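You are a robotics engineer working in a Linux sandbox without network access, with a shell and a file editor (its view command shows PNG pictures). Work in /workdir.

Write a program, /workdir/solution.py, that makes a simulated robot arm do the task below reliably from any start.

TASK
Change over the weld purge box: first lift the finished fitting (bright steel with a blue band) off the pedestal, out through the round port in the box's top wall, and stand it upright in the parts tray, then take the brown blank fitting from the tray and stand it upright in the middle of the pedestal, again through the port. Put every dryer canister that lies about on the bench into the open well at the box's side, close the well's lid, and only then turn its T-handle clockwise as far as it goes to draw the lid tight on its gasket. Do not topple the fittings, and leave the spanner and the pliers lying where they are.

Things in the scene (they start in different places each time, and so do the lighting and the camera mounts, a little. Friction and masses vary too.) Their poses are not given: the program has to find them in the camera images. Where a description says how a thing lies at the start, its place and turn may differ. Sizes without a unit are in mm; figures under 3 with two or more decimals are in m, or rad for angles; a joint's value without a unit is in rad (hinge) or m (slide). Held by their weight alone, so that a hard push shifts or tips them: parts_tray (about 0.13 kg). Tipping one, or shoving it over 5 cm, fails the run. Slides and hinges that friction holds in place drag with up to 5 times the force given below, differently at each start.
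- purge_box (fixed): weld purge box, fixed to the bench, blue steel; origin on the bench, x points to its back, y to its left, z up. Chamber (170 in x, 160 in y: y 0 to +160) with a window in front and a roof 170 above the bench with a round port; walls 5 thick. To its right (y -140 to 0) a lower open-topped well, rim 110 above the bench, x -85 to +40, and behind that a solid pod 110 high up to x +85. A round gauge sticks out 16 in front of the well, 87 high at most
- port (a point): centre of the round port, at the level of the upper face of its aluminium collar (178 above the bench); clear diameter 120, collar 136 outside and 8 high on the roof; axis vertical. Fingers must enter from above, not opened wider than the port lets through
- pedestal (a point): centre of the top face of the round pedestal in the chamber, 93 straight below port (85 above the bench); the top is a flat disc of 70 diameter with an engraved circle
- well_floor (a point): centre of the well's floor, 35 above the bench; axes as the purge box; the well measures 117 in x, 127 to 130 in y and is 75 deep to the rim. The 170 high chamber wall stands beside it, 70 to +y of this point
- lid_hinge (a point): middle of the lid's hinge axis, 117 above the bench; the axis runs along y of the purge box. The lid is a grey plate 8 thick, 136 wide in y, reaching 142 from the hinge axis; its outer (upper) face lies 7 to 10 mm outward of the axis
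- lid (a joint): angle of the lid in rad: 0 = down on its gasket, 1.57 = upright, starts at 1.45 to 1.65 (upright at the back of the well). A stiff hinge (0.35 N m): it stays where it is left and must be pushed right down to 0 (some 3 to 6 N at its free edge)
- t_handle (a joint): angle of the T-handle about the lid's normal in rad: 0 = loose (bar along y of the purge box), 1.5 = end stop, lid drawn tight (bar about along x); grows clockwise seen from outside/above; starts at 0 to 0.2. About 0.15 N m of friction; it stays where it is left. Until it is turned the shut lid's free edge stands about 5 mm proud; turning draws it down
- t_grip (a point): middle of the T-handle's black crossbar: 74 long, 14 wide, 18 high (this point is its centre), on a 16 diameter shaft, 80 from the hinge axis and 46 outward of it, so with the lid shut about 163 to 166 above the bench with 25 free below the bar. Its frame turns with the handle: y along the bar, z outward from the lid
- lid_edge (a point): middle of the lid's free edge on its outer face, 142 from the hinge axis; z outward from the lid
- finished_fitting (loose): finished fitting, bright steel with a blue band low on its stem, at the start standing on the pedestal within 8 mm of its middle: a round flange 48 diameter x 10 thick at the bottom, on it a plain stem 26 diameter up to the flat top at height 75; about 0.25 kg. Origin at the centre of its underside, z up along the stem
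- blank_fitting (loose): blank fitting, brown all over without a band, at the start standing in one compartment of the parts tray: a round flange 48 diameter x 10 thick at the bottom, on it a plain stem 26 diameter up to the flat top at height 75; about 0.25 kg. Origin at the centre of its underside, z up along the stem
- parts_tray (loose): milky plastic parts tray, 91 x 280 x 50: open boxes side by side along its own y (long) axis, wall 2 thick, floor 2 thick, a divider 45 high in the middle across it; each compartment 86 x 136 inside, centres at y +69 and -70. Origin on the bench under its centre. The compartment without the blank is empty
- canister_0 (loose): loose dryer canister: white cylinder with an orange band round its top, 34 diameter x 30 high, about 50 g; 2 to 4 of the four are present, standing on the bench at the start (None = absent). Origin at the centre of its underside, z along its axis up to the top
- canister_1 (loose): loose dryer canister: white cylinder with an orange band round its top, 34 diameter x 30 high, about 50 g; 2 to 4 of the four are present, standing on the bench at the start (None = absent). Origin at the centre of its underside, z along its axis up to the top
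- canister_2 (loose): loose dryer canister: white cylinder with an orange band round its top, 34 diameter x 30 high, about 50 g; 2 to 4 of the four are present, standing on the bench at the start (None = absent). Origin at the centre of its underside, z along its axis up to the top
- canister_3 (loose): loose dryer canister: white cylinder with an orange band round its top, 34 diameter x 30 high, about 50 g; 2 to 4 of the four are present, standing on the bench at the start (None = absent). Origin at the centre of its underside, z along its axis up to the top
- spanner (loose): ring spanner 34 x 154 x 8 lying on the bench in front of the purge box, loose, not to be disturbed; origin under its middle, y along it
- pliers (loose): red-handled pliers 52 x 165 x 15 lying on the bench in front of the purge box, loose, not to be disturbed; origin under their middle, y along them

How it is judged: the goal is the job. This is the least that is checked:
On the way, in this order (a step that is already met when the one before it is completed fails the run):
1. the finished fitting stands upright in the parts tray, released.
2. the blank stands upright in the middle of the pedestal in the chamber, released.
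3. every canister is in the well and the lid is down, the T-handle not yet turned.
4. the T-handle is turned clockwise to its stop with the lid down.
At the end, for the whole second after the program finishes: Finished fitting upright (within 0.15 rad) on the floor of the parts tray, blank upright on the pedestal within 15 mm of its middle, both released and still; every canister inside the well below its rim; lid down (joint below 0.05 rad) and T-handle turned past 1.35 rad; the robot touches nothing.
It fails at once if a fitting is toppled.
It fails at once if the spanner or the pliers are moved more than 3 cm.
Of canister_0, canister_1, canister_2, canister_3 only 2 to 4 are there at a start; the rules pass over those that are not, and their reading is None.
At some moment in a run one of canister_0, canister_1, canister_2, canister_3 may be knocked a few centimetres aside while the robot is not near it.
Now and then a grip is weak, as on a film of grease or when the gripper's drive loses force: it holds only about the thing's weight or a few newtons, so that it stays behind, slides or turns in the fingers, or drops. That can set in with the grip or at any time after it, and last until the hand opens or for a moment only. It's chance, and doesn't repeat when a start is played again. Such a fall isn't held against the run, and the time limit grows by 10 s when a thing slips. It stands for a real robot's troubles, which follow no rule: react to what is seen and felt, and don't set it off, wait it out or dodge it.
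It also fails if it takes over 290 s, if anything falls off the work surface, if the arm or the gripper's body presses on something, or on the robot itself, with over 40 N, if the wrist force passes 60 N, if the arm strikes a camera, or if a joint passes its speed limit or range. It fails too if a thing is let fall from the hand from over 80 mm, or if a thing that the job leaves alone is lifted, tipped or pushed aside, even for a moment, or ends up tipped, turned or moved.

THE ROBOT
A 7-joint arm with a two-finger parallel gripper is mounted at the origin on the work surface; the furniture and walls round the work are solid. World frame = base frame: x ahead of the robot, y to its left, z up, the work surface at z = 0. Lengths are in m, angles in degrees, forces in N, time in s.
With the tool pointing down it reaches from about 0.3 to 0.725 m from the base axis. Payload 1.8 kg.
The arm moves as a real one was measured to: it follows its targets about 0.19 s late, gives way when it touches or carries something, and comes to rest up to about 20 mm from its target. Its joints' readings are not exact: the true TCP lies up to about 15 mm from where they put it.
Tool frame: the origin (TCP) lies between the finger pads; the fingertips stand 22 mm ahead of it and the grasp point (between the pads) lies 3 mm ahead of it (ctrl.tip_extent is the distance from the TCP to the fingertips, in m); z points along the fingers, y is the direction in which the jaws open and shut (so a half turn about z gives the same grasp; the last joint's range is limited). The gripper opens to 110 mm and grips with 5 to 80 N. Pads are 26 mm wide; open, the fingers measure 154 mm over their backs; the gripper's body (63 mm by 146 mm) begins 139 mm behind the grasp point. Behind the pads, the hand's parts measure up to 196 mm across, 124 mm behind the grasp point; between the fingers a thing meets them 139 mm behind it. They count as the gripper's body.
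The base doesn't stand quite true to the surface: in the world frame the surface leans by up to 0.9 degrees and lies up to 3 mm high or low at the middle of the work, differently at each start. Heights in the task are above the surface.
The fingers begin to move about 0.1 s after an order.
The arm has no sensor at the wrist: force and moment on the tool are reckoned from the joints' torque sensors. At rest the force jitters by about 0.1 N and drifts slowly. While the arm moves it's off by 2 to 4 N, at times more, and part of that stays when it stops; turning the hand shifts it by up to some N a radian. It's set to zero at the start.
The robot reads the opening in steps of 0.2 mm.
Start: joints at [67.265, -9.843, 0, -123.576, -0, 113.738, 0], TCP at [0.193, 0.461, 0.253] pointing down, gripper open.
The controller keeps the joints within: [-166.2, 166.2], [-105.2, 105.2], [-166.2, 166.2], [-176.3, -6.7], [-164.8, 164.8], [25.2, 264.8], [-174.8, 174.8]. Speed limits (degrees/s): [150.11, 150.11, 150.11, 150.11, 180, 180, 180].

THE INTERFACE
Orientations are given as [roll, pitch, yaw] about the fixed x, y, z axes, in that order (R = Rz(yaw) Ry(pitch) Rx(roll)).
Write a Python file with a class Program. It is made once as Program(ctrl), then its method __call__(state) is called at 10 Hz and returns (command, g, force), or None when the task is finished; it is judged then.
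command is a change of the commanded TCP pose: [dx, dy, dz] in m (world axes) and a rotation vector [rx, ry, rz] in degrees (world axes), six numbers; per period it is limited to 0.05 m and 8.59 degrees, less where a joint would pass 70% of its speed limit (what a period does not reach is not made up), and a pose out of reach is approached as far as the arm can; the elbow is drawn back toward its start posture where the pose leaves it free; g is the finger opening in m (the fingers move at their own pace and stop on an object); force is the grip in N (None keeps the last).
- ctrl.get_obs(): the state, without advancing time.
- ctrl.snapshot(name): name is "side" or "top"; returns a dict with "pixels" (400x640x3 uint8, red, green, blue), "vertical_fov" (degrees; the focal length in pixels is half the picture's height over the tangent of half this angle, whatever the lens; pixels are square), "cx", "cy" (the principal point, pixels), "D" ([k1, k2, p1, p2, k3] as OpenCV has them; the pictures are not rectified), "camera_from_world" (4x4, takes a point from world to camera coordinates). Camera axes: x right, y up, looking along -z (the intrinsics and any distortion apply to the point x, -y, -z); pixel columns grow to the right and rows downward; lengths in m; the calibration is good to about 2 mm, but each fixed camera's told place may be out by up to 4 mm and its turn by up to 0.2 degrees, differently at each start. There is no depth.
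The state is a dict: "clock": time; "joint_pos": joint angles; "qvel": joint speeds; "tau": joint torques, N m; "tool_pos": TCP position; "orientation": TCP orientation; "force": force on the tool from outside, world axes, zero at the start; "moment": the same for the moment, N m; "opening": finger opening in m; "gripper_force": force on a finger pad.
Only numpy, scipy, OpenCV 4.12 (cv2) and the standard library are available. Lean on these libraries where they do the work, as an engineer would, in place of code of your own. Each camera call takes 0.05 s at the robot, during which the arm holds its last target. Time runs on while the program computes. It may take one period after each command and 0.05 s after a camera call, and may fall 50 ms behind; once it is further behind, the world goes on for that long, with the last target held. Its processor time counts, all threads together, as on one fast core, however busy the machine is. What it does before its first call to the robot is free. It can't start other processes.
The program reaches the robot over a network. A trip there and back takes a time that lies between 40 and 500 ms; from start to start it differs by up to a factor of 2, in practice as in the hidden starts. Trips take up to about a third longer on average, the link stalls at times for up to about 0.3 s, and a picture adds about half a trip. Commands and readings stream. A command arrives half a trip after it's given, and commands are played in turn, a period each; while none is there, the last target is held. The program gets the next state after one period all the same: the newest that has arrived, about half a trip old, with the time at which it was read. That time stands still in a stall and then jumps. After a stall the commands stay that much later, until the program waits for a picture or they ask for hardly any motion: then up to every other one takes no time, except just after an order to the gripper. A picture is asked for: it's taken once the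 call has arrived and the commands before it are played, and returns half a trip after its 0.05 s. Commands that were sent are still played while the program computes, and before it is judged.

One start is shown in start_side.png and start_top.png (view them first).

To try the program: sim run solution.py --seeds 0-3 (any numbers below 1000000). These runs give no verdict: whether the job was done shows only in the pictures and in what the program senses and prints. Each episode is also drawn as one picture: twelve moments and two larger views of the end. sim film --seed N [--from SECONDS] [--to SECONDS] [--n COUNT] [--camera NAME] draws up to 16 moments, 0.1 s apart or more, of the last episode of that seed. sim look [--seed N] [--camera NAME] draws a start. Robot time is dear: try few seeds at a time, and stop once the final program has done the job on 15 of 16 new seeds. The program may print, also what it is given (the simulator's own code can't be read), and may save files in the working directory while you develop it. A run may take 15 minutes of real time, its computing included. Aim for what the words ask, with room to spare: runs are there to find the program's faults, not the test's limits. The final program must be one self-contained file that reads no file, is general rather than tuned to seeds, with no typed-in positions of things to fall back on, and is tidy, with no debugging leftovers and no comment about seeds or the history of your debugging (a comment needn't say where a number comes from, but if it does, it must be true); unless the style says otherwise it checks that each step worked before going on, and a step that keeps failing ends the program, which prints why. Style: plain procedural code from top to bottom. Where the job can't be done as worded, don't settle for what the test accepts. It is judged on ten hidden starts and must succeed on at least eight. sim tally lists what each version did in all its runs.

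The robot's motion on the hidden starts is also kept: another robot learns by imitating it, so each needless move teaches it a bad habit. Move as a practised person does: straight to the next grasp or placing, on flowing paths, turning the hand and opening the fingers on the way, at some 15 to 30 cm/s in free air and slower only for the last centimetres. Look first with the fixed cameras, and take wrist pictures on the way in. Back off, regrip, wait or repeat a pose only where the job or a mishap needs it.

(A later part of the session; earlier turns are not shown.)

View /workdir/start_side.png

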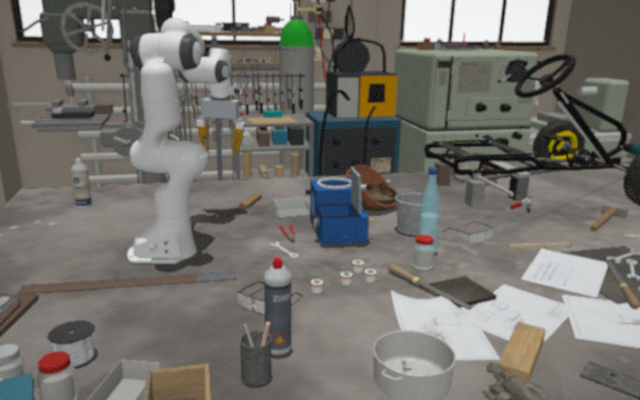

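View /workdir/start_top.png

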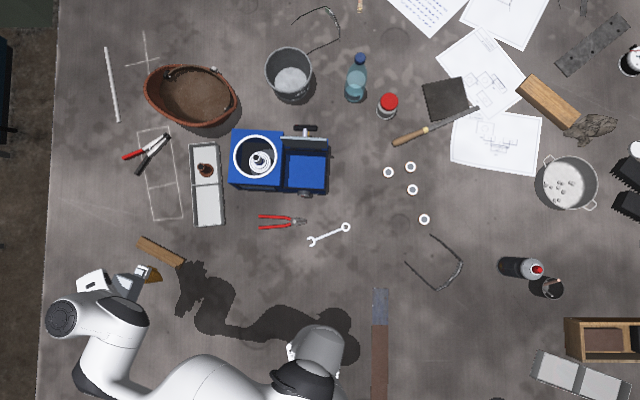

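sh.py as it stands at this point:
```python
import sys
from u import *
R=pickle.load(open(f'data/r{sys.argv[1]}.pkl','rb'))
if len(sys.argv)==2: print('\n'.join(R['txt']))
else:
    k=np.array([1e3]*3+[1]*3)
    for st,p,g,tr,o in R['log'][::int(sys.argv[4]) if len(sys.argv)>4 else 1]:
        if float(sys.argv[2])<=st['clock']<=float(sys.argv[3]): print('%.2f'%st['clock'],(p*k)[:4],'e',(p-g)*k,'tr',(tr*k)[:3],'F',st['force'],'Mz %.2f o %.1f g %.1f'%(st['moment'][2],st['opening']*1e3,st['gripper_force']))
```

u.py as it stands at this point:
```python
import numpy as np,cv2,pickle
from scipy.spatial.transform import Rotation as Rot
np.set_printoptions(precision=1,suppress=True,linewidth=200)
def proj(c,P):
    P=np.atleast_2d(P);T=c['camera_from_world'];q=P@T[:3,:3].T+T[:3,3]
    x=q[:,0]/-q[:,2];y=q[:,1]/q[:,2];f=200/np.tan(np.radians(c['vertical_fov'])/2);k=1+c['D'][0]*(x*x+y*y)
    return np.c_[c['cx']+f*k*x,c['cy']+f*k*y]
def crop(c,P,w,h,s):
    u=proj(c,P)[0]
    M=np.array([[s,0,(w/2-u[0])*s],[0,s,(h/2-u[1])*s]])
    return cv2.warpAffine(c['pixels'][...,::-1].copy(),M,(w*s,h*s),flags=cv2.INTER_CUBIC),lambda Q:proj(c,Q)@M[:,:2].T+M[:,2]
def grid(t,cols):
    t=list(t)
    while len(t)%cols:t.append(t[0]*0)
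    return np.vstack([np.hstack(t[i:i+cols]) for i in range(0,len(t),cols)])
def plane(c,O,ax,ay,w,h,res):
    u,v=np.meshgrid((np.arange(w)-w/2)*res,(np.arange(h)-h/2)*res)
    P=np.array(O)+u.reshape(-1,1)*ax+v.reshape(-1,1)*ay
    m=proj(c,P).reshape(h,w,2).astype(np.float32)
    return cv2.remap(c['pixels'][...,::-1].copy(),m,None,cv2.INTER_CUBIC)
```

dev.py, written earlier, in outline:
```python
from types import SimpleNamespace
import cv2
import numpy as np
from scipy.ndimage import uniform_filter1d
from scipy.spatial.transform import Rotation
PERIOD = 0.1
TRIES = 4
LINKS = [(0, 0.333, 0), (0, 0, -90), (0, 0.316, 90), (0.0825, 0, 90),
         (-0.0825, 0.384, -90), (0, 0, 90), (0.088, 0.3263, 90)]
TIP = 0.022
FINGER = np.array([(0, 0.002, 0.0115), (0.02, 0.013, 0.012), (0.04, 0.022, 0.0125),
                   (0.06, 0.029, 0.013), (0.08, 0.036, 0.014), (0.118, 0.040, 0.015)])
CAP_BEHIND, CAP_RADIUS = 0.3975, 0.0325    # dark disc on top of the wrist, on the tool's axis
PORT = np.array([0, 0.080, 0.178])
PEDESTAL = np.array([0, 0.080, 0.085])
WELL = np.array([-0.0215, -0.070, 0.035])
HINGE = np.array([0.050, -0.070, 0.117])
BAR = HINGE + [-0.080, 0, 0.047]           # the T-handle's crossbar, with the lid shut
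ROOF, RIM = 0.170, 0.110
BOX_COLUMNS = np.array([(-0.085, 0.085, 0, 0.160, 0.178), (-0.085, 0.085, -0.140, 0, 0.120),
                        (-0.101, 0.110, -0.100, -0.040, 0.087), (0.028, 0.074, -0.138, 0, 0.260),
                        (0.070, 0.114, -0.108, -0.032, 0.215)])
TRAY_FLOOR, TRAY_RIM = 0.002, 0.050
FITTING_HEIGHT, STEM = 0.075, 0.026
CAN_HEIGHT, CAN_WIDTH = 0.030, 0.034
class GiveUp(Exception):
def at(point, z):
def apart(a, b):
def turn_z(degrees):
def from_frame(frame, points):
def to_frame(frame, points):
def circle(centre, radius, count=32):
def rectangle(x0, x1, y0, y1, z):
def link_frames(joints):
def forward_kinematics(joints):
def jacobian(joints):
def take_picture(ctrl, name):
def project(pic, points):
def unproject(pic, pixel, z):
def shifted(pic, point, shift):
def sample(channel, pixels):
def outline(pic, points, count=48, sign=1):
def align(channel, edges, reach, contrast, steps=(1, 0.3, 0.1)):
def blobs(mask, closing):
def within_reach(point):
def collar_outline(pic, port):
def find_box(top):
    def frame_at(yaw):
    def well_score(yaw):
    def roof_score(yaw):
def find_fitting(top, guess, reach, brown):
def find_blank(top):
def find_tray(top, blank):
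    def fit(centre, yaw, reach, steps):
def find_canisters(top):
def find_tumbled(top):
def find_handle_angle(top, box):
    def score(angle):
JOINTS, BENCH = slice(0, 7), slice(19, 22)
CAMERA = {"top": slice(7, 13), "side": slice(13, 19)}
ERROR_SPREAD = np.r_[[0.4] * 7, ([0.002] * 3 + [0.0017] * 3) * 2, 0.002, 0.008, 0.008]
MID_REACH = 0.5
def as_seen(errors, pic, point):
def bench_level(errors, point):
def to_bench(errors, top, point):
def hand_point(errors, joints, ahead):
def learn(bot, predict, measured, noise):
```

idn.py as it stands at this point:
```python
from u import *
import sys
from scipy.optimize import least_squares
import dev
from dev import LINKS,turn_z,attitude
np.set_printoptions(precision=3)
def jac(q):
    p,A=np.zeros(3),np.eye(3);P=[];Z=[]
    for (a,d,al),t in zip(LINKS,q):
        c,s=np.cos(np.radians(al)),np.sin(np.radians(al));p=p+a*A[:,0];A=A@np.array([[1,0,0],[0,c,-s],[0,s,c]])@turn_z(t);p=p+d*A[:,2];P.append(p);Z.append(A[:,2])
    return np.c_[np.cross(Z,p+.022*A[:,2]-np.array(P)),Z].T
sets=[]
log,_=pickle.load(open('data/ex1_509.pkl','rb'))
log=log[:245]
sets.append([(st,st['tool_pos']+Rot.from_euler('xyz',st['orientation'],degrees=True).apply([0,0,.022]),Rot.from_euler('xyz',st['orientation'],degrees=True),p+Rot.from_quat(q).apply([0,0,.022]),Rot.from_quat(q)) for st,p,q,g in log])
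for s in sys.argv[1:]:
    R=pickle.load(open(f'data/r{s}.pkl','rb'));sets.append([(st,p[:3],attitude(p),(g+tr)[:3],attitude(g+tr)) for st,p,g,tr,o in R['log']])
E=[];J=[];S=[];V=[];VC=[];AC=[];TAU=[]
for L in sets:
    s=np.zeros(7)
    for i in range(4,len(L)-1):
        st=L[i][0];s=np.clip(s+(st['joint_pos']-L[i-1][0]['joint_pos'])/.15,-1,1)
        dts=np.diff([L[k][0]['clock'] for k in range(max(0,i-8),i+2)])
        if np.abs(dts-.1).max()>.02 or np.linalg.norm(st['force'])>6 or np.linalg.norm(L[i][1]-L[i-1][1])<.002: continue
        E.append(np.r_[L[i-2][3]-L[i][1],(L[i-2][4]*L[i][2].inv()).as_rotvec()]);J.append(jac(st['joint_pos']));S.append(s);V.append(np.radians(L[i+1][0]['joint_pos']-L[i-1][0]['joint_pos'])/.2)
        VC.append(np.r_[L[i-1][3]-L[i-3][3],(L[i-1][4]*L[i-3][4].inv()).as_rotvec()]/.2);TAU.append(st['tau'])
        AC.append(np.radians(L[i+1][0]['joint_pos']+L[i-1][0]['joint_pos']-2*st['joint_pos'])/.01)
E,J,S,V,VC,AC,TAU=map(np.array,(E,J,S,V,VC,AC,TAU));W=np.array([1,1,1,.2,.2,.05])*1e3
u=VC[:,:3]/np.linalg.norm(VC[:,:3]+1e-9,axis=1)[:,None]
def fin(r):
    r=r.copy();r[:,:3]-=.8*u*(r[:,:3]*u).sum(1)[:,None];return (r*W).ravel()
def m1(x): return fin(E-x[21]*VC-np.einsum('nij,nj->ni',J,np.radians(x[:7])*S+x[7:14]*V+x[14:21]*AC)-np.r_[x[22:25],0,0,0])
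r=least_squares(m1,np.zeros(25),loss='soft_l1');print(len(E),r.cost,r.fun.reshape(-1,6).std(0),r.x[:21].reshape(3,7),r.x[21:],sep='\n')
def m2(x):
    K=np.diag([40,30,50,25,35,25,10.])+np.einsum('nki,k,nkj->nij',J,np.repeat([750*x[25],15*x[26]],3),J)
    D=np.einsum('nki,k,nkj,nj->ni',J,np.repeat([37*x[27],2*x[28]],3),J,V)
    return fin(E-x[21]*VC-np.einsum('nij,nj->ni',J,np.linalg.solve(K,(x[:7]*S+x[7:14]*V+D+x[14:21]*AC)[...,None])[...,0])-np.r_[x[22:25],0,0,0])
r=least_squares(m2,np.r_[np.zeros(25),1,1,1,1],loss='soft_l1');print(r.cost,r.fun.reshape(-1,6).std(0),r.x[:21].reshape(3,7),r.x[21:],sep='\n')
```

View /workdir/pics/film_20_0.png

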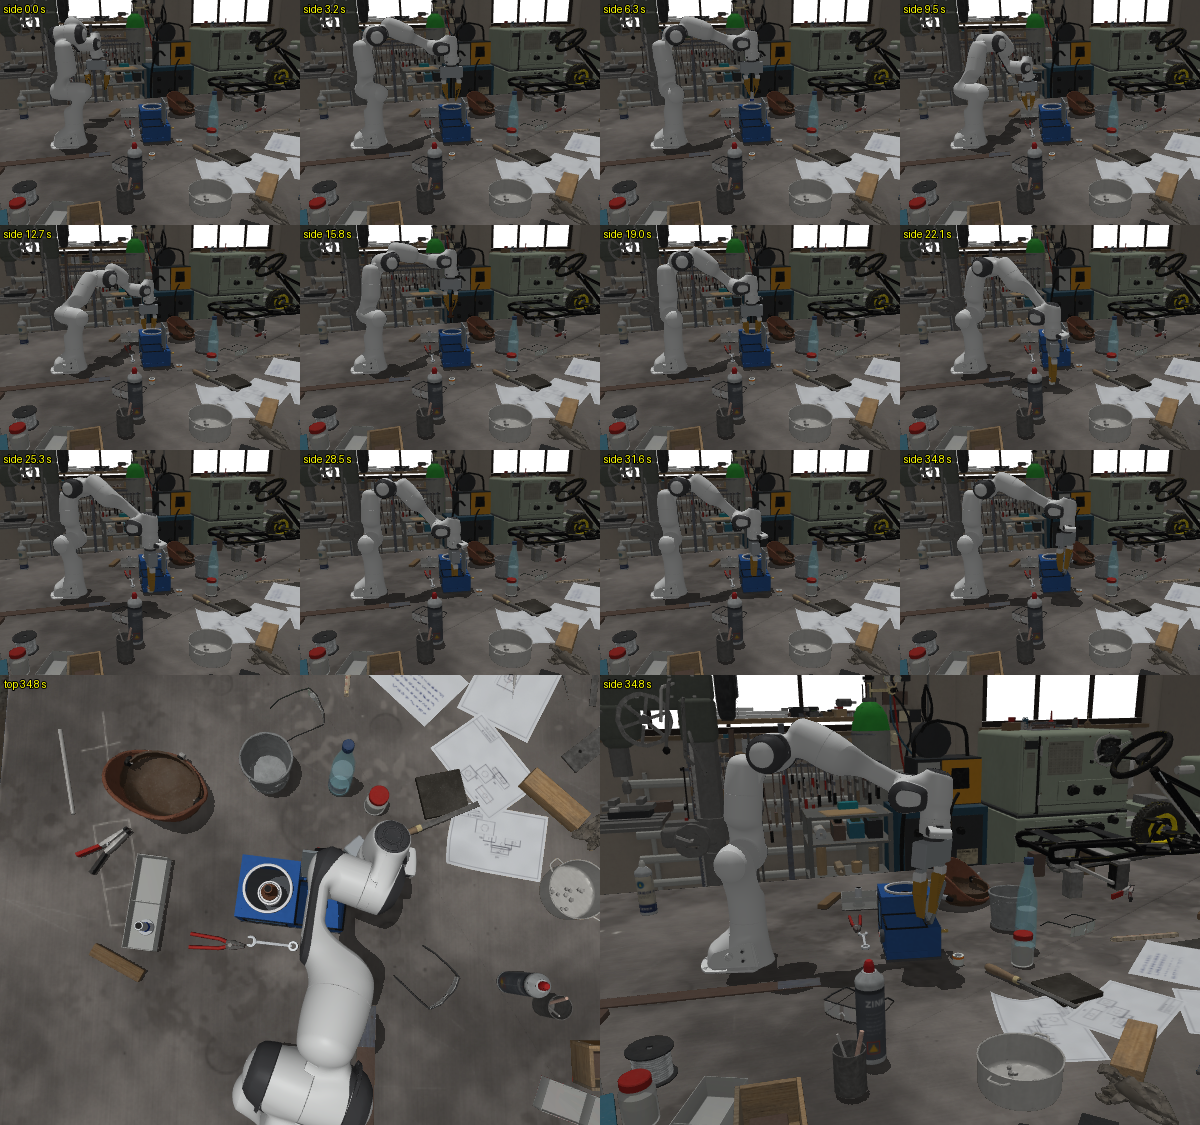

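```bash
cd /workdir; python3 sh.py 2 20.6 23.6 | cut -c1-135; echo; python3 sh.py 2 44.8 47| cut -c1-135; echo; python3 sh.py 3 37.2 40.2| cut -c1-135; python3 - <<'E'
from u import *
R=pickle.load(open('data/r2.pkl','rb'))
for l in R['log'][::15]: print(round(l[0]['clock'],1),l[0]['joint_pos'])
E
```

```text
20.62 [ 532.4 -141.1  177.7    7.1] e [-20.3 108.3  53.   12.5   1.7  -0.1] tr [ 0.8 -8.8  3.8] F [-1.7 -1.  -0.7] Mz -0.11 o 60.1 g 0.
20.72 [ 533.8 -165.8  166.5    2.1] e [-23.6 106.5  55.8   7.5   1.7  -0.1] tr [ 0.8 -8.8  3.8] F [-2.  -1.6 -0.4] Mz -0.14 o 60.1 g 0.
20.81 [ 537.  -188.   156.1   -1.1] e [-24.2 102.8  60.1   4.3   1.6  -0.1] tr [ 0.8 -8.8  3.8] F [-2.2 -2.1 -0.2] Mz -0.13 o 60.1 g 0.
20.92 [ 542.4 -214.3  143.1   -3.7] e [-21.7  90.2  62.2   1.7   1.5  -0.3] tr [ 0.8 -8.8  3.8] F [-2.  -0.9  0.7] Mz -0.16 o 60.1 g 0.
21.02 [ 548.5 -237.6  130.2   -4.5] e [-17.4  75.9  63.2   0.9   1.4  -0.5] tr [ 0.8 -8.8  3.8] F [-1.2  0.3  0.3] Mz -0.09 o 60.1 g 0.
21.12 [ 554.4 -260.8  116.7   -4.8] e [-12.4  56.8  62.1   0.6   1.4  -0.6] tr [ 0.8 -8.8  3.8] F [-1.5 -1.   0.4] Mz -0.10 o 60.1 g 0.
21.22 [ 558.5 -283.   102.    -5. ] e [-8.4 34.9 58.4  0.4  1.4 -0.8] tr [ 0.8 -8.8  3.8] F [-2.1 -2.1  0.7] Mz -0.15 o 60.1 g 0.0
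21.32 [ 560.6 -301.8   86.2   -5.2] e [-6.3 16.1 51.4  0.2  1.5 -1. ] tr [ 0.8 -8.8  3.8] F [-1.4 -1.9 -0.6] Mz -0.13 o 60.1 g 0.0
21.42 [ 561.6 -315.1   70.5   -5.2] e [-5.3  2.8 42.8  0.2  1.7 -1.1] tr [ 0.8 -8.8  3.8] F [-1. -2. -1.] Mz -0.09 o 60.1 g 0.0
21.52 [ 562.  -322.6   56.3   -5.3] e [-4.9 -4.7 34.9  0.1  1.8 -1.2] tr [ 0.8 -8.3  3.8] F [-1.5 -2.4 -0.1] Mz -0.11 o 60.1 g 0.0
21.62 [ 562.1 -325.    44.2   -5.3] e [-4.8 -7.1 27.7  0.1  1.9 -1.2] tr [ 1.2 -7.7  3.8] F [-1.7 -2.4 -0.4] Mz -0.09 o 60.1 g 0.0
21.72 [ 562.9 -324.6   35.    -5.2] e [-4.  -6.7 22.1  0.2  1.9 -1.1] tr [ 1.7 -7.   3.8] F [-2.  -2.1  0.4] Mz -0.14 o 60.1 g 0.0
21.82 [ 564.2 -323.6   28.5   -5.1] e [-2.6 -5.7 17.7  0.3  1.9 -1. ] tr [ 2.2 -6.2  3.8] F [-1.4 -2.   0.1] Mz -0.08 o 60.1 g 0.0
21.92 [ 565.5 -323.1   23.5   -5.1] e [-1.4 -5.1 13.5  0.3  1.7 -0.9] tr [ 2.4 -5.5  3.8] F [-1.2 -2.9 -0. ] Mz -0.07 o 60.1 g 0.0
22.02 [ 566.4 -322.9   19.3   -5.1] e [-0.5 -5.   9.3  0.3  1.6 -0.7] tr [ 2.5 -4.8  3.8] F [-1.1 -3.6 -0.2] Mz -0.03 o 60.1 g 0.0
22.12 [ 567.2 -322.9   15.9   -5.2] e [ 0.3 -4.9  5.9  0.2  1.4 -0.6] tr [ 2.5 -4.1  3.8] F [-1.  -2.8 -0.1] Mz -0.06 o 60.1 g 0.0
22.22 [ 567.9 -322.7   13.7   -5.2] e [ 1.  -4.8  3.7  0.2  1.3 -0.4] tr [ 2.3 -3.4  3.8] F [-1.  -2.2 -0. ] Mz -0.04 o 60.1 g 0.0
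22.32 [ 568.7 -322.3   12.9   -5.3] e [ 1.8 -4.4  2.9  0.1  1.1 -0.2] tr [ 2.  -2.6  3.8] F [-1.4 -2.3 -0. ] Mz -0.07 o 60.1 g 0.0
22.41 [ 569.7 -322.1   12.7   -5.3] e [ 2.8 -4.2  2.7  0.1  0.9 -0.1] tr [ 1.5 -1.9  3.8] F [-1.3 -2.8  0.1] Mz -0.08 o 60.1 g 0.0
22.52 [ 570.8 -321.9   12.6   -5.3] e [ 3.9 -4.   2.6  0.1  0.7  0.1] tr [ 0.8 -1.2  3.4] F [-1.6 -2.9 -0.1] Mz -0.10 o 60.1 g 0.0
22.62 [ 571.8 -321.7   12.5   -5.4] e [ 5.  -3.8  2.5  0.   0.5  0.2] tr [ 0.  -0.5  3. ] F [-1.7 -3.3 -0.3] Mz -0.08 o 60.1 g 0.0
22.72 [ 572.7 -321.5   12.    -5.4] e [ 5.8 -3.6  2.   0.   0.3  0.3] tr [-0.7  0.1  2.6] F [-1.6 -3.1 -0. ] Mz -0.09 o 60.1 g 0.0
22.82 [ 573.2 -321.2   11.    -5.4] e [ 6.3 -3.3  1.  -0.   0.1  0.3] tr [-1.4  0.7  2.4] F [-1.7 -3.   0.3] Mz -0.11 o 60.1 g 0.0
22.92 [ 573.4 -320.7    9.6   -5.4] e [ 6.5 -2.8 -0.4 -0.  -0.1  0.4] tr [-2.1  1.2  2.5] F [-1.7 -2.8  0.4] Mz -0.09 o 60.1 g 0.0
23.02 [ 573.4 -320.1    8.2   -5.5] e [ 6.5 -2.2 -1.8 -0.1 -0.2  0.5] tr [-2.8  1.6  2.8] F [-1.7 -2.6  0.6] Mz -0.08 o 60.1 g 0.0
23.12 [ 573.4 -319.4    6.8   -5.5] e [ 6.5 -1.4 -3.2 -0.1 -0.3  0.5] tr [-3.6  1.9  3.4] F [-2.1 -2.8  0.7] Mz -0.12 o 60.1 g 0.0
23.22 [ 573.3 -318.6    5.6   -5.5] e [ 6.4 -0.7 -4.4 -0.1 -0.4  0.6] tr [-4.3  2.   4.1] F [-2.  -2.6  0.8] Mz -0.12 o 60.1 g 0.0
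23.32 [ 573.2 -317.7    5.    -5.4] e [ 6.3  0.2 -5.  -0.  -0.4  0.7] tr [-4.3  2.   4.1] F [-2.2 -2.6  0.7] Mz -0.14 o 60.1 g 0.0
23.42 [ 572.9 -316.7    5.    -5.4] e [ 6.1  1.2 -5.  -0.  -0.5  0.8] tr [-4.3  2.   4.1] F [-2.5 -2.5  0.8] Mz -0.15 o 60.1 g 0.0
23.51 [ 572.6 -316.     5.6   -5.4] e [ 5.8  2.  -4.4  0.  -0.5  0.8] tr [-4.3  2.   4.1] F [-2.6 -2.8  0.9] Mz -0.17 o 60.1 g 0.0

44.88 [ 480.2 -233.1   86.2   -4.4] e [-58.  -85.1 -77.9   1.    0.2   0.1] tr [-0.2 -5.2  1. ] F [-3.5 -1.7 -0.3] Mz -0.20 o 30.5 g 25
44.98 [ 489.3 -226.   107.4   -4.5] e [ -57.6 -102.2  -61.4    0.9    0.    -0.1] tr [-0.2 -5.2  1. ] F [-3.3 -3.4 -0.4] Mz -0.21 o 30.
45.08 [ 501.  -214.9  126.8   -4.5] e [ -53.  -117.5  -43.2    0.9   -0.    -0.2] tr [-0.2 -5.2  1. ] F [-1.9 -2.1 -0.1] Mz -0.11 o 30.
45.18 [ 514.  -199.1  142.7   -4.5] e [ -46.5 -128.9  -27.2    0.9   -0.1   -0.3] tr [-0.2 -5.2  1. ] F [-1.7 -2.2 -0.1] Mz -0.11 o 30.
45.28 [ 526.1 -179.3  154.2   -4.6] e [ -40.  -133.   -14.3    0.8   -0.1   -0.4] tr [-0.2 -5.2  1. ] F [-2.1 -2.9 -0. ] Mz -0.16 o 30.
45.38 [ 535.9 -156.8  161.4   -4.7] e [ -34.8 -128.8   -3.2    0.7   -0.1   -0.4] tr [-0.2 -5.2  1. ] F [-1.7 -1.7 -0.7] Mz -0.13 o 30.
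45.48 [ 543.4 -132.3  164.9   -4.8] e [ -30.8 -117.1    6.6    0.6   -0.    -0.4] tr [-0.2 -5.2  1. ] F [-2.1 -2.  -0.4] Mz -0.17 o 30.
45.49 [ 543.9 -130.2  165.    -4.8] e [ -32.6 -122.3   15.4    0.6   -0.    -0.4] tr [-0.2 -5.2  1. ] F [-1.9 -2.6 -0.7] Mz -0.15 o 30.
45.68 [552.9 -79.2 164.7  -4.9] e [-24.7 -73.2  26.2   0.5   0.2  -0.5] tr [-0.2 -5.2  1. ] F [-1.8 -2.4 -0.8] Mz -0.14 o 30.5 g 25.0
45.78 [556.6 -54.4 163.3  -4.8] e [-21.7 -48.3  36.8   0.6   0.2  -0.6] tr [-0.2 -5.2  1. ] F [-1.4 -1.1 -0.7] Mz -0.08 o 30.5 g 25.0
45.88 [559.4 -34.5 160.2  -4.8] e [-19.5 -28.2  45.5   0.6   0.5  -0.8] tr [-0.2 -5.2  1. ] F [-2.8 -0.2 -0.2] Mz -0.20 o 30.5 g 25.0
45.98 [561.7 -21.1 154.7  -4.8] e [-17.7 -14.7  50.6   0.6   0.7  -0.9] tr [ 0.1 -5.2  1. ] F [-2.1 -0.6  0.1] Mz -0.11 o 30.5 g 25.0
46.08 [565.7 -14.  146.4  -4.8] e [-14.   -7.5  51.2   0.6   0.6  -1. ] tr [ 0.7 -5.2  1. ] F [-1.3 -1.9 -0.3] Mz -0.06 o 30.5 g 25.0
46.18 [570.1 -11.5 135.8  -4.8] e [-9.9 -5.  47.6  0.6  0.5 -1. ] tr [ 1.4 -5.2  1. ] F [-1.5 -1.3 -0.3] Mz -0.10 o 30.5 g 25.0
46.28 [573.8 -11.4 123.6  -4.9] e [-6.3 -4.9 40.7  0.5  0.5 -1. ] tr [ 1.8 -4.6  1. ] F [-1.5 -1.7 -1.4] Mz -0.09 o 30.5 g 25.0
46.38 [576.7 -11.9 111.3  -4.9] e [-3.3 -5.4 32.   0.5  0.5 -0.9] tr [ 2.  -3.9  1. ] F [-1.2 -0.4 -0.4] Mz -0.10 o 30.5 g 25.0
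46.48 [578.6 -12.4 100.7  -5. ] e [-1.5 -5.9 24.4  0.4  0.5 -0.7] tr [ 2.  -3.2  1. ] F [-0.5 -1.2 -0.1] Mz -0.03 o 30.5 g 25.0
46.58 [579.9 -12.9  90.5  -5.1] e [-0.1 -6.4 17.2  0.3  0.5 -0.6] tr [ 2.  -2.4  1. ] F [-2.  -1.2 -2. ] Mz -0.14 o 30.5 g 25.0
46.68 [580.8 -13.2  83.7  -5.1] e [ 0.8 -6.7 13.4  0.3  0.5 -0.6] tr [ 1.8 -1.7  1. ] F [-2.1 -1.1 -1.6] Mz -0.15 o 30.5 g 25.0
46.78 [581.6 -13.3  79.2  -5.2] e [ 1.5 -6.8 11.9  0.2  0.4 -0.6] tr [ 1.6 -1.   1. ] F [-2.1 -1.1 -1.4] Mz -0.15 o 30.5 g 25.0
46.88 [582.3 -13.2  76.7  -5.2] e [ 2.2 -6.7  0.   0.2  0.2 -0.6] tr [ 1.6 -1.   1. ] F [-3.2 -1.3  6.8] Mz -0.09 o 30.5 g 25.0
46.98 [583.8 -13.   76.8  -5.1] e [ 3.7 -6.4  0.1  0.3 -0.  -0.6] tr [ 1.6 -1.   1. ] F [-2.9 -1.7  3.5] Mz -0.10 o 30.5 g 25.0

37.28 [ 469.5 -176.6  158.6    2.2] e [  4.9 104.1  30.    0.5  -0.7   0.6] tr [-0.6  2.4  1.9] F [ 0.5 -2.1 -0.2] Mz -0.08 o 60.1 g 0.
37.38 [ 469.2 -204.3  151.8    2.3] e [  7.7 102.8  32.2   0.6  -0.8   0.3] tr [-0.6  2.4  1.9] F [ 0.3 -1.7 -0.3] Mz -0.08 o 60.1 g 0.
37.48 [ 467.4 -232.4  143.3    2.4] e [  9.1 101.   32.7   0.7  -0.8  -0.1] tr [-0.6  2.4  1.9] F [ 1.8 -2.1 -1. ] Mz -0.08 o 60.1 g 0.
37.58 [ 463.9 -260.2  134.1    2.5] e [ 8.6 98.4 32.9  0.8 -0.6 -0.5] tr [-0.6  2.4  1.9] F [ 0.7 -1.4 -1.2] Mz -0.06 o 60.1 g 0.0
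37.68 [ 460.5 -286.1  124.9    2.4] e [ 7.6 92.7 34.8  0.7 -0.5 -0.4] tr [-0.6  2.4  1.9] F [ 0.4 -2.9 -2. ] Mz -0.12 o 60.1 g 0.0
37.78 [ 457.8 -311.1  116.1    2.2] e [ 6.7 82.7 38.4  0.5 -0.5 -0.2] tr [-0.6  2.4  1.9] F [-0.3 -1.9 -1.5] Mz -0.08 o 60.1 g 0.0
37.88 [ 455.6 -335.4  107.4    1.9] e [ 5.6 68.1 41.6  0.2 -0.6  0.1] tr [-0.6  2.4  1.9] F [-0.2 -1.4 -1.5] Mz -0.05 o 60.1 g 0.0
37.98 [ 453.5 -357.8   97.4    1.6] e [ 4.1 50.2 43.2 -0.1 -0.8  0.3] tr [-0.6  2.4  1.9] F [-1.  -2.  -0.9] Mz -0.06 o 60.1 g 0.0
38.08 [ 451.1 -376.4   85.3    1.2] e [ 1.7 31.9 42.  -0.5 -0.9  0.5] tr [-0.6  2.4  1.9] F [ 0.1 -3.  -0.3] Mz -0.07 o 60.1 g 0.0
38.18 [ 448.1 -390.8   71.9    1. ] e [-1.3 17.5 37.3 -0.7 -0.8  0.6] tr [-0.5  2.4  1.9] F [-0.1 -4.5 -1.3] Mz -0.17 o 60.1 g 0.0
38.28 [ 445.3 -400.1   58.5    0.9] e [-4.1  8.2 31.  -0.8 -0.5  0.5] tr [-0.2  2.4  1.9] F [ 0.  -5.5 -1.2] Mz -0.19 o 60.1 g 0.0
38.38 [ 443.7 -403.7   46.1    0.8] e [-5.7  4.5 24.9 -0.9 -0.3  0.5] tr [0.2 2.4 1.9] F [ 0.7 -3.4 -1.9] Mz -0.11 o 60.1 g 0.0
38.48 [ 443.9 -403.9   36.     0.9] e [-5.5  4.4 19.7 -0.8 -0.1  0.5] tr [0.9 2.4 1.9] F [ 0.3 -3.9 -1.6] Mz -0.17 o 60.1 g 0.0
38.58 [ 445.3 -402.9   28.6    1.1] e [-4.1  5.3 15.7 -0.6 -0.1  0.5] tr [1.6 2.3 1.9] F [ 0.6 -3.3 -1.7] Mz -0.13 o 60.1 g 0.0
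38.68 [ 446.8 -402.1   22.9    1.2] e [-2.6  6.2 12.2 -0.5 -0.1  0.5] tr [2.  1.6 1.9] F [ 1.  -2.9 -0.7] Mz -0.12 o 60.1 g 0.0
38.78 [ 447.9 -401.7   18.4    1.3] e [-1.5  6.6  8.4 -0.4 -0.2  0.5] tr [2.3 0.9 1.9] F [ 0.7 -2.6 -1.3] Mz -0.11 o 60.1 g 0.0
38.88 [ 448.8 -401.4   14.8    1.3] e [-0.6  6.9  4.8 -0.4 -0.3  0.5] tr [2.4 0.1 1.9] F [ 0.4 -2.9 -1.1] Mz -0.12 o 60.1 g 0.0
38.98 [ 449.6 -401.1   12.4    1.4] e [ 0.2  7.2  2.4 -0.3 -0.3  0.6] tr [ 2.4 -0.6  1.9] F [ 0.4 -2.2 -1.1] Mz -0.09 o 60.1 g 0.0
39.08 [ 450.2 -400.9   11.2    1.4] e [ 0.8  7.4  1.2 -0.3 -0.4  0.6] tr [ 2.2 -1.3  1.9] F [ 0.5 -2.3 -0.8] Mz -0.09 o 60.1 g 0.0
39.18 [ 450.8 -400.8   11.1    1.4] e [ 1.4  7.5  1.1 -0.3 -0.6  0.7] tr [ 2.  -2.   1.9] F [ 0.8 -2.4 -0.6] Mz -0.09 o 60.1 g 0.0
39.27 [ 451.4 -400.9   11.3    1.3] e [ 2.   7.3  1.3 -0.4 -0.7  0.7] tr [ 1.6 -2.7  1.9] F [ 0.6 -2.  -0.7] Mz -0.07 o 60.1 g 0.0
39.38 [ 451.6 -401.5   11.6    1.4] e [ 2.2  6.8  1.6 -0.3 -0.7  0.6] tr [ 1.2 -3.5  1.8] F [ 0.8 -1.7 -0.7] Mz -0.07 o 60.1 g 0.0
39.48 [ 451.5 -402.1   11.8    1.6] e [ 2.1  6.1  1.8 -0.1 -0.6  0.6] tr [ 0.9 -4.2  1.5] F [ 0.7 -1.7 -0.8] Mz -0.06 o 60.1 g 0.0
39.58 [ 451.1 -402.9   11.9    1.8] e [ 1.7  5.4  1.9  0.1 -0.6  0.5] tr [ 0.6 -4.9  1.1] F [ 0.6 -1.8 -0. ] Mz -0.06 o 60.1 g 0.0
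39.68 [ 450.6 -403.6   11.9    2. ] e [ 1.2  4.7  1.9  0.3 -0.5  0.4] tr [ 0.3 -5.6  0.8] F [ 0.6 -1.8  0.2] Mz -0.07 o 60.1 g 0.0
39.78 [ 450.2 -404.2   11.9    2.2] e [ 0.8  4.1  1.9  0.5 -0.4  0.3] tr [ 0.2 -6.3  0.4] F [ 0.7 -2.1  0.1] Mz -0.08 o 60.1 g 0.0
39.88 [ 449.7 -404.8   11.8    2.4] e [ 0.3  3.5  1.8  0.7 -0.3  0.2] tr [ 0.1 -7.   0.1] F [ 0.2 -2.   0.1] Mz -0.08 o 60.1 g 0.0
39.98 [ 449.3 -405.3   11.7    2.5] e [-0.1  2.9  1.7  0.8 -0.2  0.2] tr [ 0.1 -7.   0.1] F [ 0.3 -2.3  0. ] Mz -0.10 o 60.1 g 0.0
40.08 [ 449.  -406.    11.4    2.6] e [-0.4  2.3  1.4  0.9 -0.2  0.1] tr [ 0.1 -7.   0.1] F [ 0.4 -2.  -0. ] Mz -0.10 o 60.1 g 0.0
40.17 [ 448.9 -406.6   11.1    2.7] e [-0.5  1.6  1.1  1.  -0.1  0.1] tr [ 0.1 -7.   0.1] F [-0.  -2.3 -0.2] Mz -0.10 o 59.4 g 0.0
0.0 [  67.3   -9.6    0.  -123.6   -0.   113.8    0. ]
1.9 [  53.1  -10.6  -17.  -124.8   -3.1  115.   -39.8]
3.7 [  30.7   11.6  -18.9 -101.5    4.7  112.9  -74.5]
5.2 [  23.7   15.3  -11.2 -107.2    3.4  122.7  -74.5]
6.7 [ 21.6   7.3  -4.7 -96.7  -0.3 104.3 -66.8]
8.2 [  36.6    5.6    7.1 -114.4   -2.2  119.7  -39.6]
9.6 [  39.4   14.2    4.4 -122.    -2.3  137.1  -39.6]
11.6 [  37.    19.8   -0.6 -101.1   -0.4  122.3  -49.7]
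13.1 [ 35.8  29.8  -0.9 -97.4   0.3 127.8 -51.2]
14.6 [ 35.8  20.2  -0.9 -85.4   0.3 106.2 -50.3]
16.1 [  20.4   11.5   -7.7 -100.1    1.7  111.9  -70.5]
17.6 [  18.1   14.6   -5.3 -108.3    1.7  124.1  -72.4]
19.4 [  16.2    9.4   -4.  -101.1    1.   111.1  -71.7]
20.9 [  -6.7   10.   -15.4 -112.5    1.9  121.5  -19.4]
22.4 [ -21.2   31.2   -9.2 -101.4    5.4  132.   -27.7]
24.2 [ -24.7   30.4   -5.2 -103.6    4.6  134.6  -27.7]
25.7 [ -18.6    5.1    0.3 -116.    -0.9  120.7  -11.8]
27.2 [  -6.9   12.5    6.3 -120.4   -2.8  133.1    6.9]
28.9 [  -4.4   15.5    3.7 -121.    -2.8  137.8    6.9]
30.4 [ -12.4    4.2   -6.  -116.5    1.   120.3  -14.8]
31.9 [ -34.7   26.7  -11.2 -101.5    7.   127.6  -44.1]
33.4 [ -37.7   31.3   -7.2 -101.4    5.1  133.3  -43. ]
35.3 [-40.1  30.5  -4.9 -98.7   2.5 129.7 -40.5]
36.8 [ -21.     3.5    7.7 -117.8   -1.6  121.    -6.4]
38.3 [ -10.4    7.3    9.4 -128.9   -2.6  136.4    6.5]
40.1 [  -5.9    8.6    5.5 -129.9   -2.6  139.4    6.5]
41.6 [ -15.3    2.6   -7.3 -125.4    0.9  128.5  -18.3]
43.1 [ -20.6   11.9   -6.6 -132.7    2.7  145.3  -23.9]
44.8 [ -22.2    6.8   -4.8 -129.9    0.8  137.   -23.3]
46.3 [  -7.9    8.4    7.2 -117.5   -2.9  126.     5.8]
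48.1 [  -5.2   13.1    4.2 -118.9   -2.7  133.     5.9]
49.6 [ -4.7   8.    4.  -92.4   0.2 101.1 -56.3]
51.1 [ -4.5  19.8   3.9 -84.   -0.8 103.8 -84.8]
52.6 [  -2.9   -2.2    2.9 -122.7    0.1  122.4  -84.8]
54.1 [  -1.8   -1.     2.  -130.4    0.1  131.2  -84.8]
55.6 [  -1.1    0.     1.5 -127.5    0.1  126.   -75.9]
57.1 [  -0.     3.2   -0.3 -121.7    1.6  123.3    8.9]
58.6 [   0.     1.7   -0.5 -115.4    1.3  115.9    9.9]
```

```bash
cd /workdir; cat > idn4.py <<'E'
from u import *
import sys,dev
from dev import attitude,jacobian,SimpleNamespace
from scipy.optimize import least_squares
from scipy.signal import lfilter
np.set_printoptions(precision=3)
Dt=[]
for s in sys.argv[1:]:
    L=pickle.load(open(f'data/r{s}.pkl','rb'))['log'];L=L[:-100] if s!='0' else L[:250];n=len(L)
    b=SimpleNamespace(goals=[L[0][2]],friction=np.zeros(7));A=[]
    for st,p,g,tr,o in L: b.state=st;A.append(dev.lead(b,g));b.goals.append(g)
    q=np.array([l[0]['joint_pos'] for l in L]);t=np.array([l[0]['clock'] for l in L]);J=np.array([jacobian(x) for x in q]);Ji=np.linalg.pinv(J)
    C=np.array([l[2]+l[3] for l in L]);P=np.array([l[1] for l in L]);RC=Rot.concatenate([attitude(c) for c in C]);RP=Rot.concatenate([attitude(c) for c in P]);I=np.arange(n)
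    df=lambda X,RX,i,Y,RY,j:np.c_[X[i,:3]-Y[j,:3],(RX[i]*RY[j].inv()).as_rotvec(degrees=True)]
    dq=np.einsum('nij,nj->ni',Ji,df(C,RC,I,C,RC,np.maximum(I-1,0)));N=-(np.eye(7)-Ji@J)[:,:,2]*q[:,2:3]
    lagd=np.stack([df(C,RC,np.maximum(I-k,0),P,RP,I) for k in range(10)],1)
    F=np.array([l[0]['force'][2] for l in L])
    ok=np.array([i>8 and np.abs(np.diff(t[i-6:i+1])-.1).max()<.02 and np.abs(F[i-5:i+2]).max()<4 for i in range(n)])
    Dt.append((J,dq,N,lagd,ok,df(P,RP,np.minimum(I+1,n-1),P,RP,np.maximum(I-1,0))/2,np.array(A)))
    m=np.diff(q,axis=0);nn=N[1:][ok[1:]];print('k',(m[ok[1:]]*nn).sum()/(nn*nn).sum())
W=np.r_[1e3,1e3,1e3,1,1,.3]
def model(x,hyb):
    out=[]
    for J,dq,N,lagd,ok,vel,A in Dt:
        h=np.r_[0,0,x[0],x[1]**np.arange(7)];h/=h.sum();dq=dq+x[19]*N
        S=np.zeros_like(dq);s=np.zeros(7)
        for i in range(len(dq)): s=np.minimum(np.maximum(s*x[20]+dq[i]/x[2],-1),1);S[i]=s
        d=x[3:10]*S+x[10:17]*dq*10
        if hyb:
            Jr=J*np.array([57.3]*3+[1]*3)[:,None];Kq=np.array([40,30,50,25,35,25,10.]);K=np.diag(Kq)+np.einsum('nki,k,nkj->nij',Jr,np.repeat([750*x[17],15*x[18]],3),Jr);d=np.linalg.solve(K,(d*Kq)[...,None])[...,0]
        r=(np.einsum('k,nkj->nj',h,lagd)+lfilter(h,1,A-np.einsum('nij,nj->ni',J,d),axis=0))*W
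        r=r[ok];v=(vel*W)[ok]
        r-=np.median(r,axis=0)
        r-=v*((r*v).sum(1)/((v*v).sum(1)*1.03+20))[:,None]
        out.append(r/(1+np.hypot(v[:,0],v[:,1])/20)[:,None])
    return np.r_[np.vstack(out).ravel(),x[10]*1e3,x[12]*1e3,0,0,0,0]
x0=np.r_[-.3,.3,1.7,dev.JOINT_PLAY,dev.JOINT_LAG,.1,.1,0,1];print(model(x0,0).reshape(-1,6).std(0));x0[19]=.07
for hyb in(0,1):
    r=least_squares(model,x0,args=(hyb,),loss='soft_l1',f_scale=2,max_nfev=25,x_scale='jac');print(r.cost,r.fun.reshape(-1,6).std(0),np.abs(r.fun.reshape(-1,6)).max(0),r.x[:3],r.x[3:17].reshape(2,7),r.x[17:],sep='\n')
E
python3 idn4.py 0 1 2 3
```

```text
k 0.0696074977334406
k 0.0645194465771808
k 0.06345958499092191
k 0.06355152626730232
[1.813 2.082 1.808 0.432 0.38  0.118]
4014.8941654708974
[1.798 1.388 1.787 0.309 0.373 0.097]
[ 6.284  5.171 10.21   1.107  1.138  0.581]
[-0.247  0.339  1.044]
[[-0.015  0.071 -0.095  0.19   0.96   0.936  1.316]
 [ 0.001  0.052  0.     0.057  0.03   0.059  0.007]]
[ 2362.999 -1830.153     0.044     0.989]
3616.185750140222
[1.735 1.482 1.473 0.314 0.387 0.206]
[12.005 10.125  9.093  1.096  1.201  1.161]
[-0.184  0.228  0.914]
[[ 0.019  0.193 -0.165  0.368  1.623  1.507  1.819]
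 [ 0.012  0.076  0.01   0.105 -0.022  0.048 -0.013]]
[ 0.076 -0.098  0.055  1.002]
```

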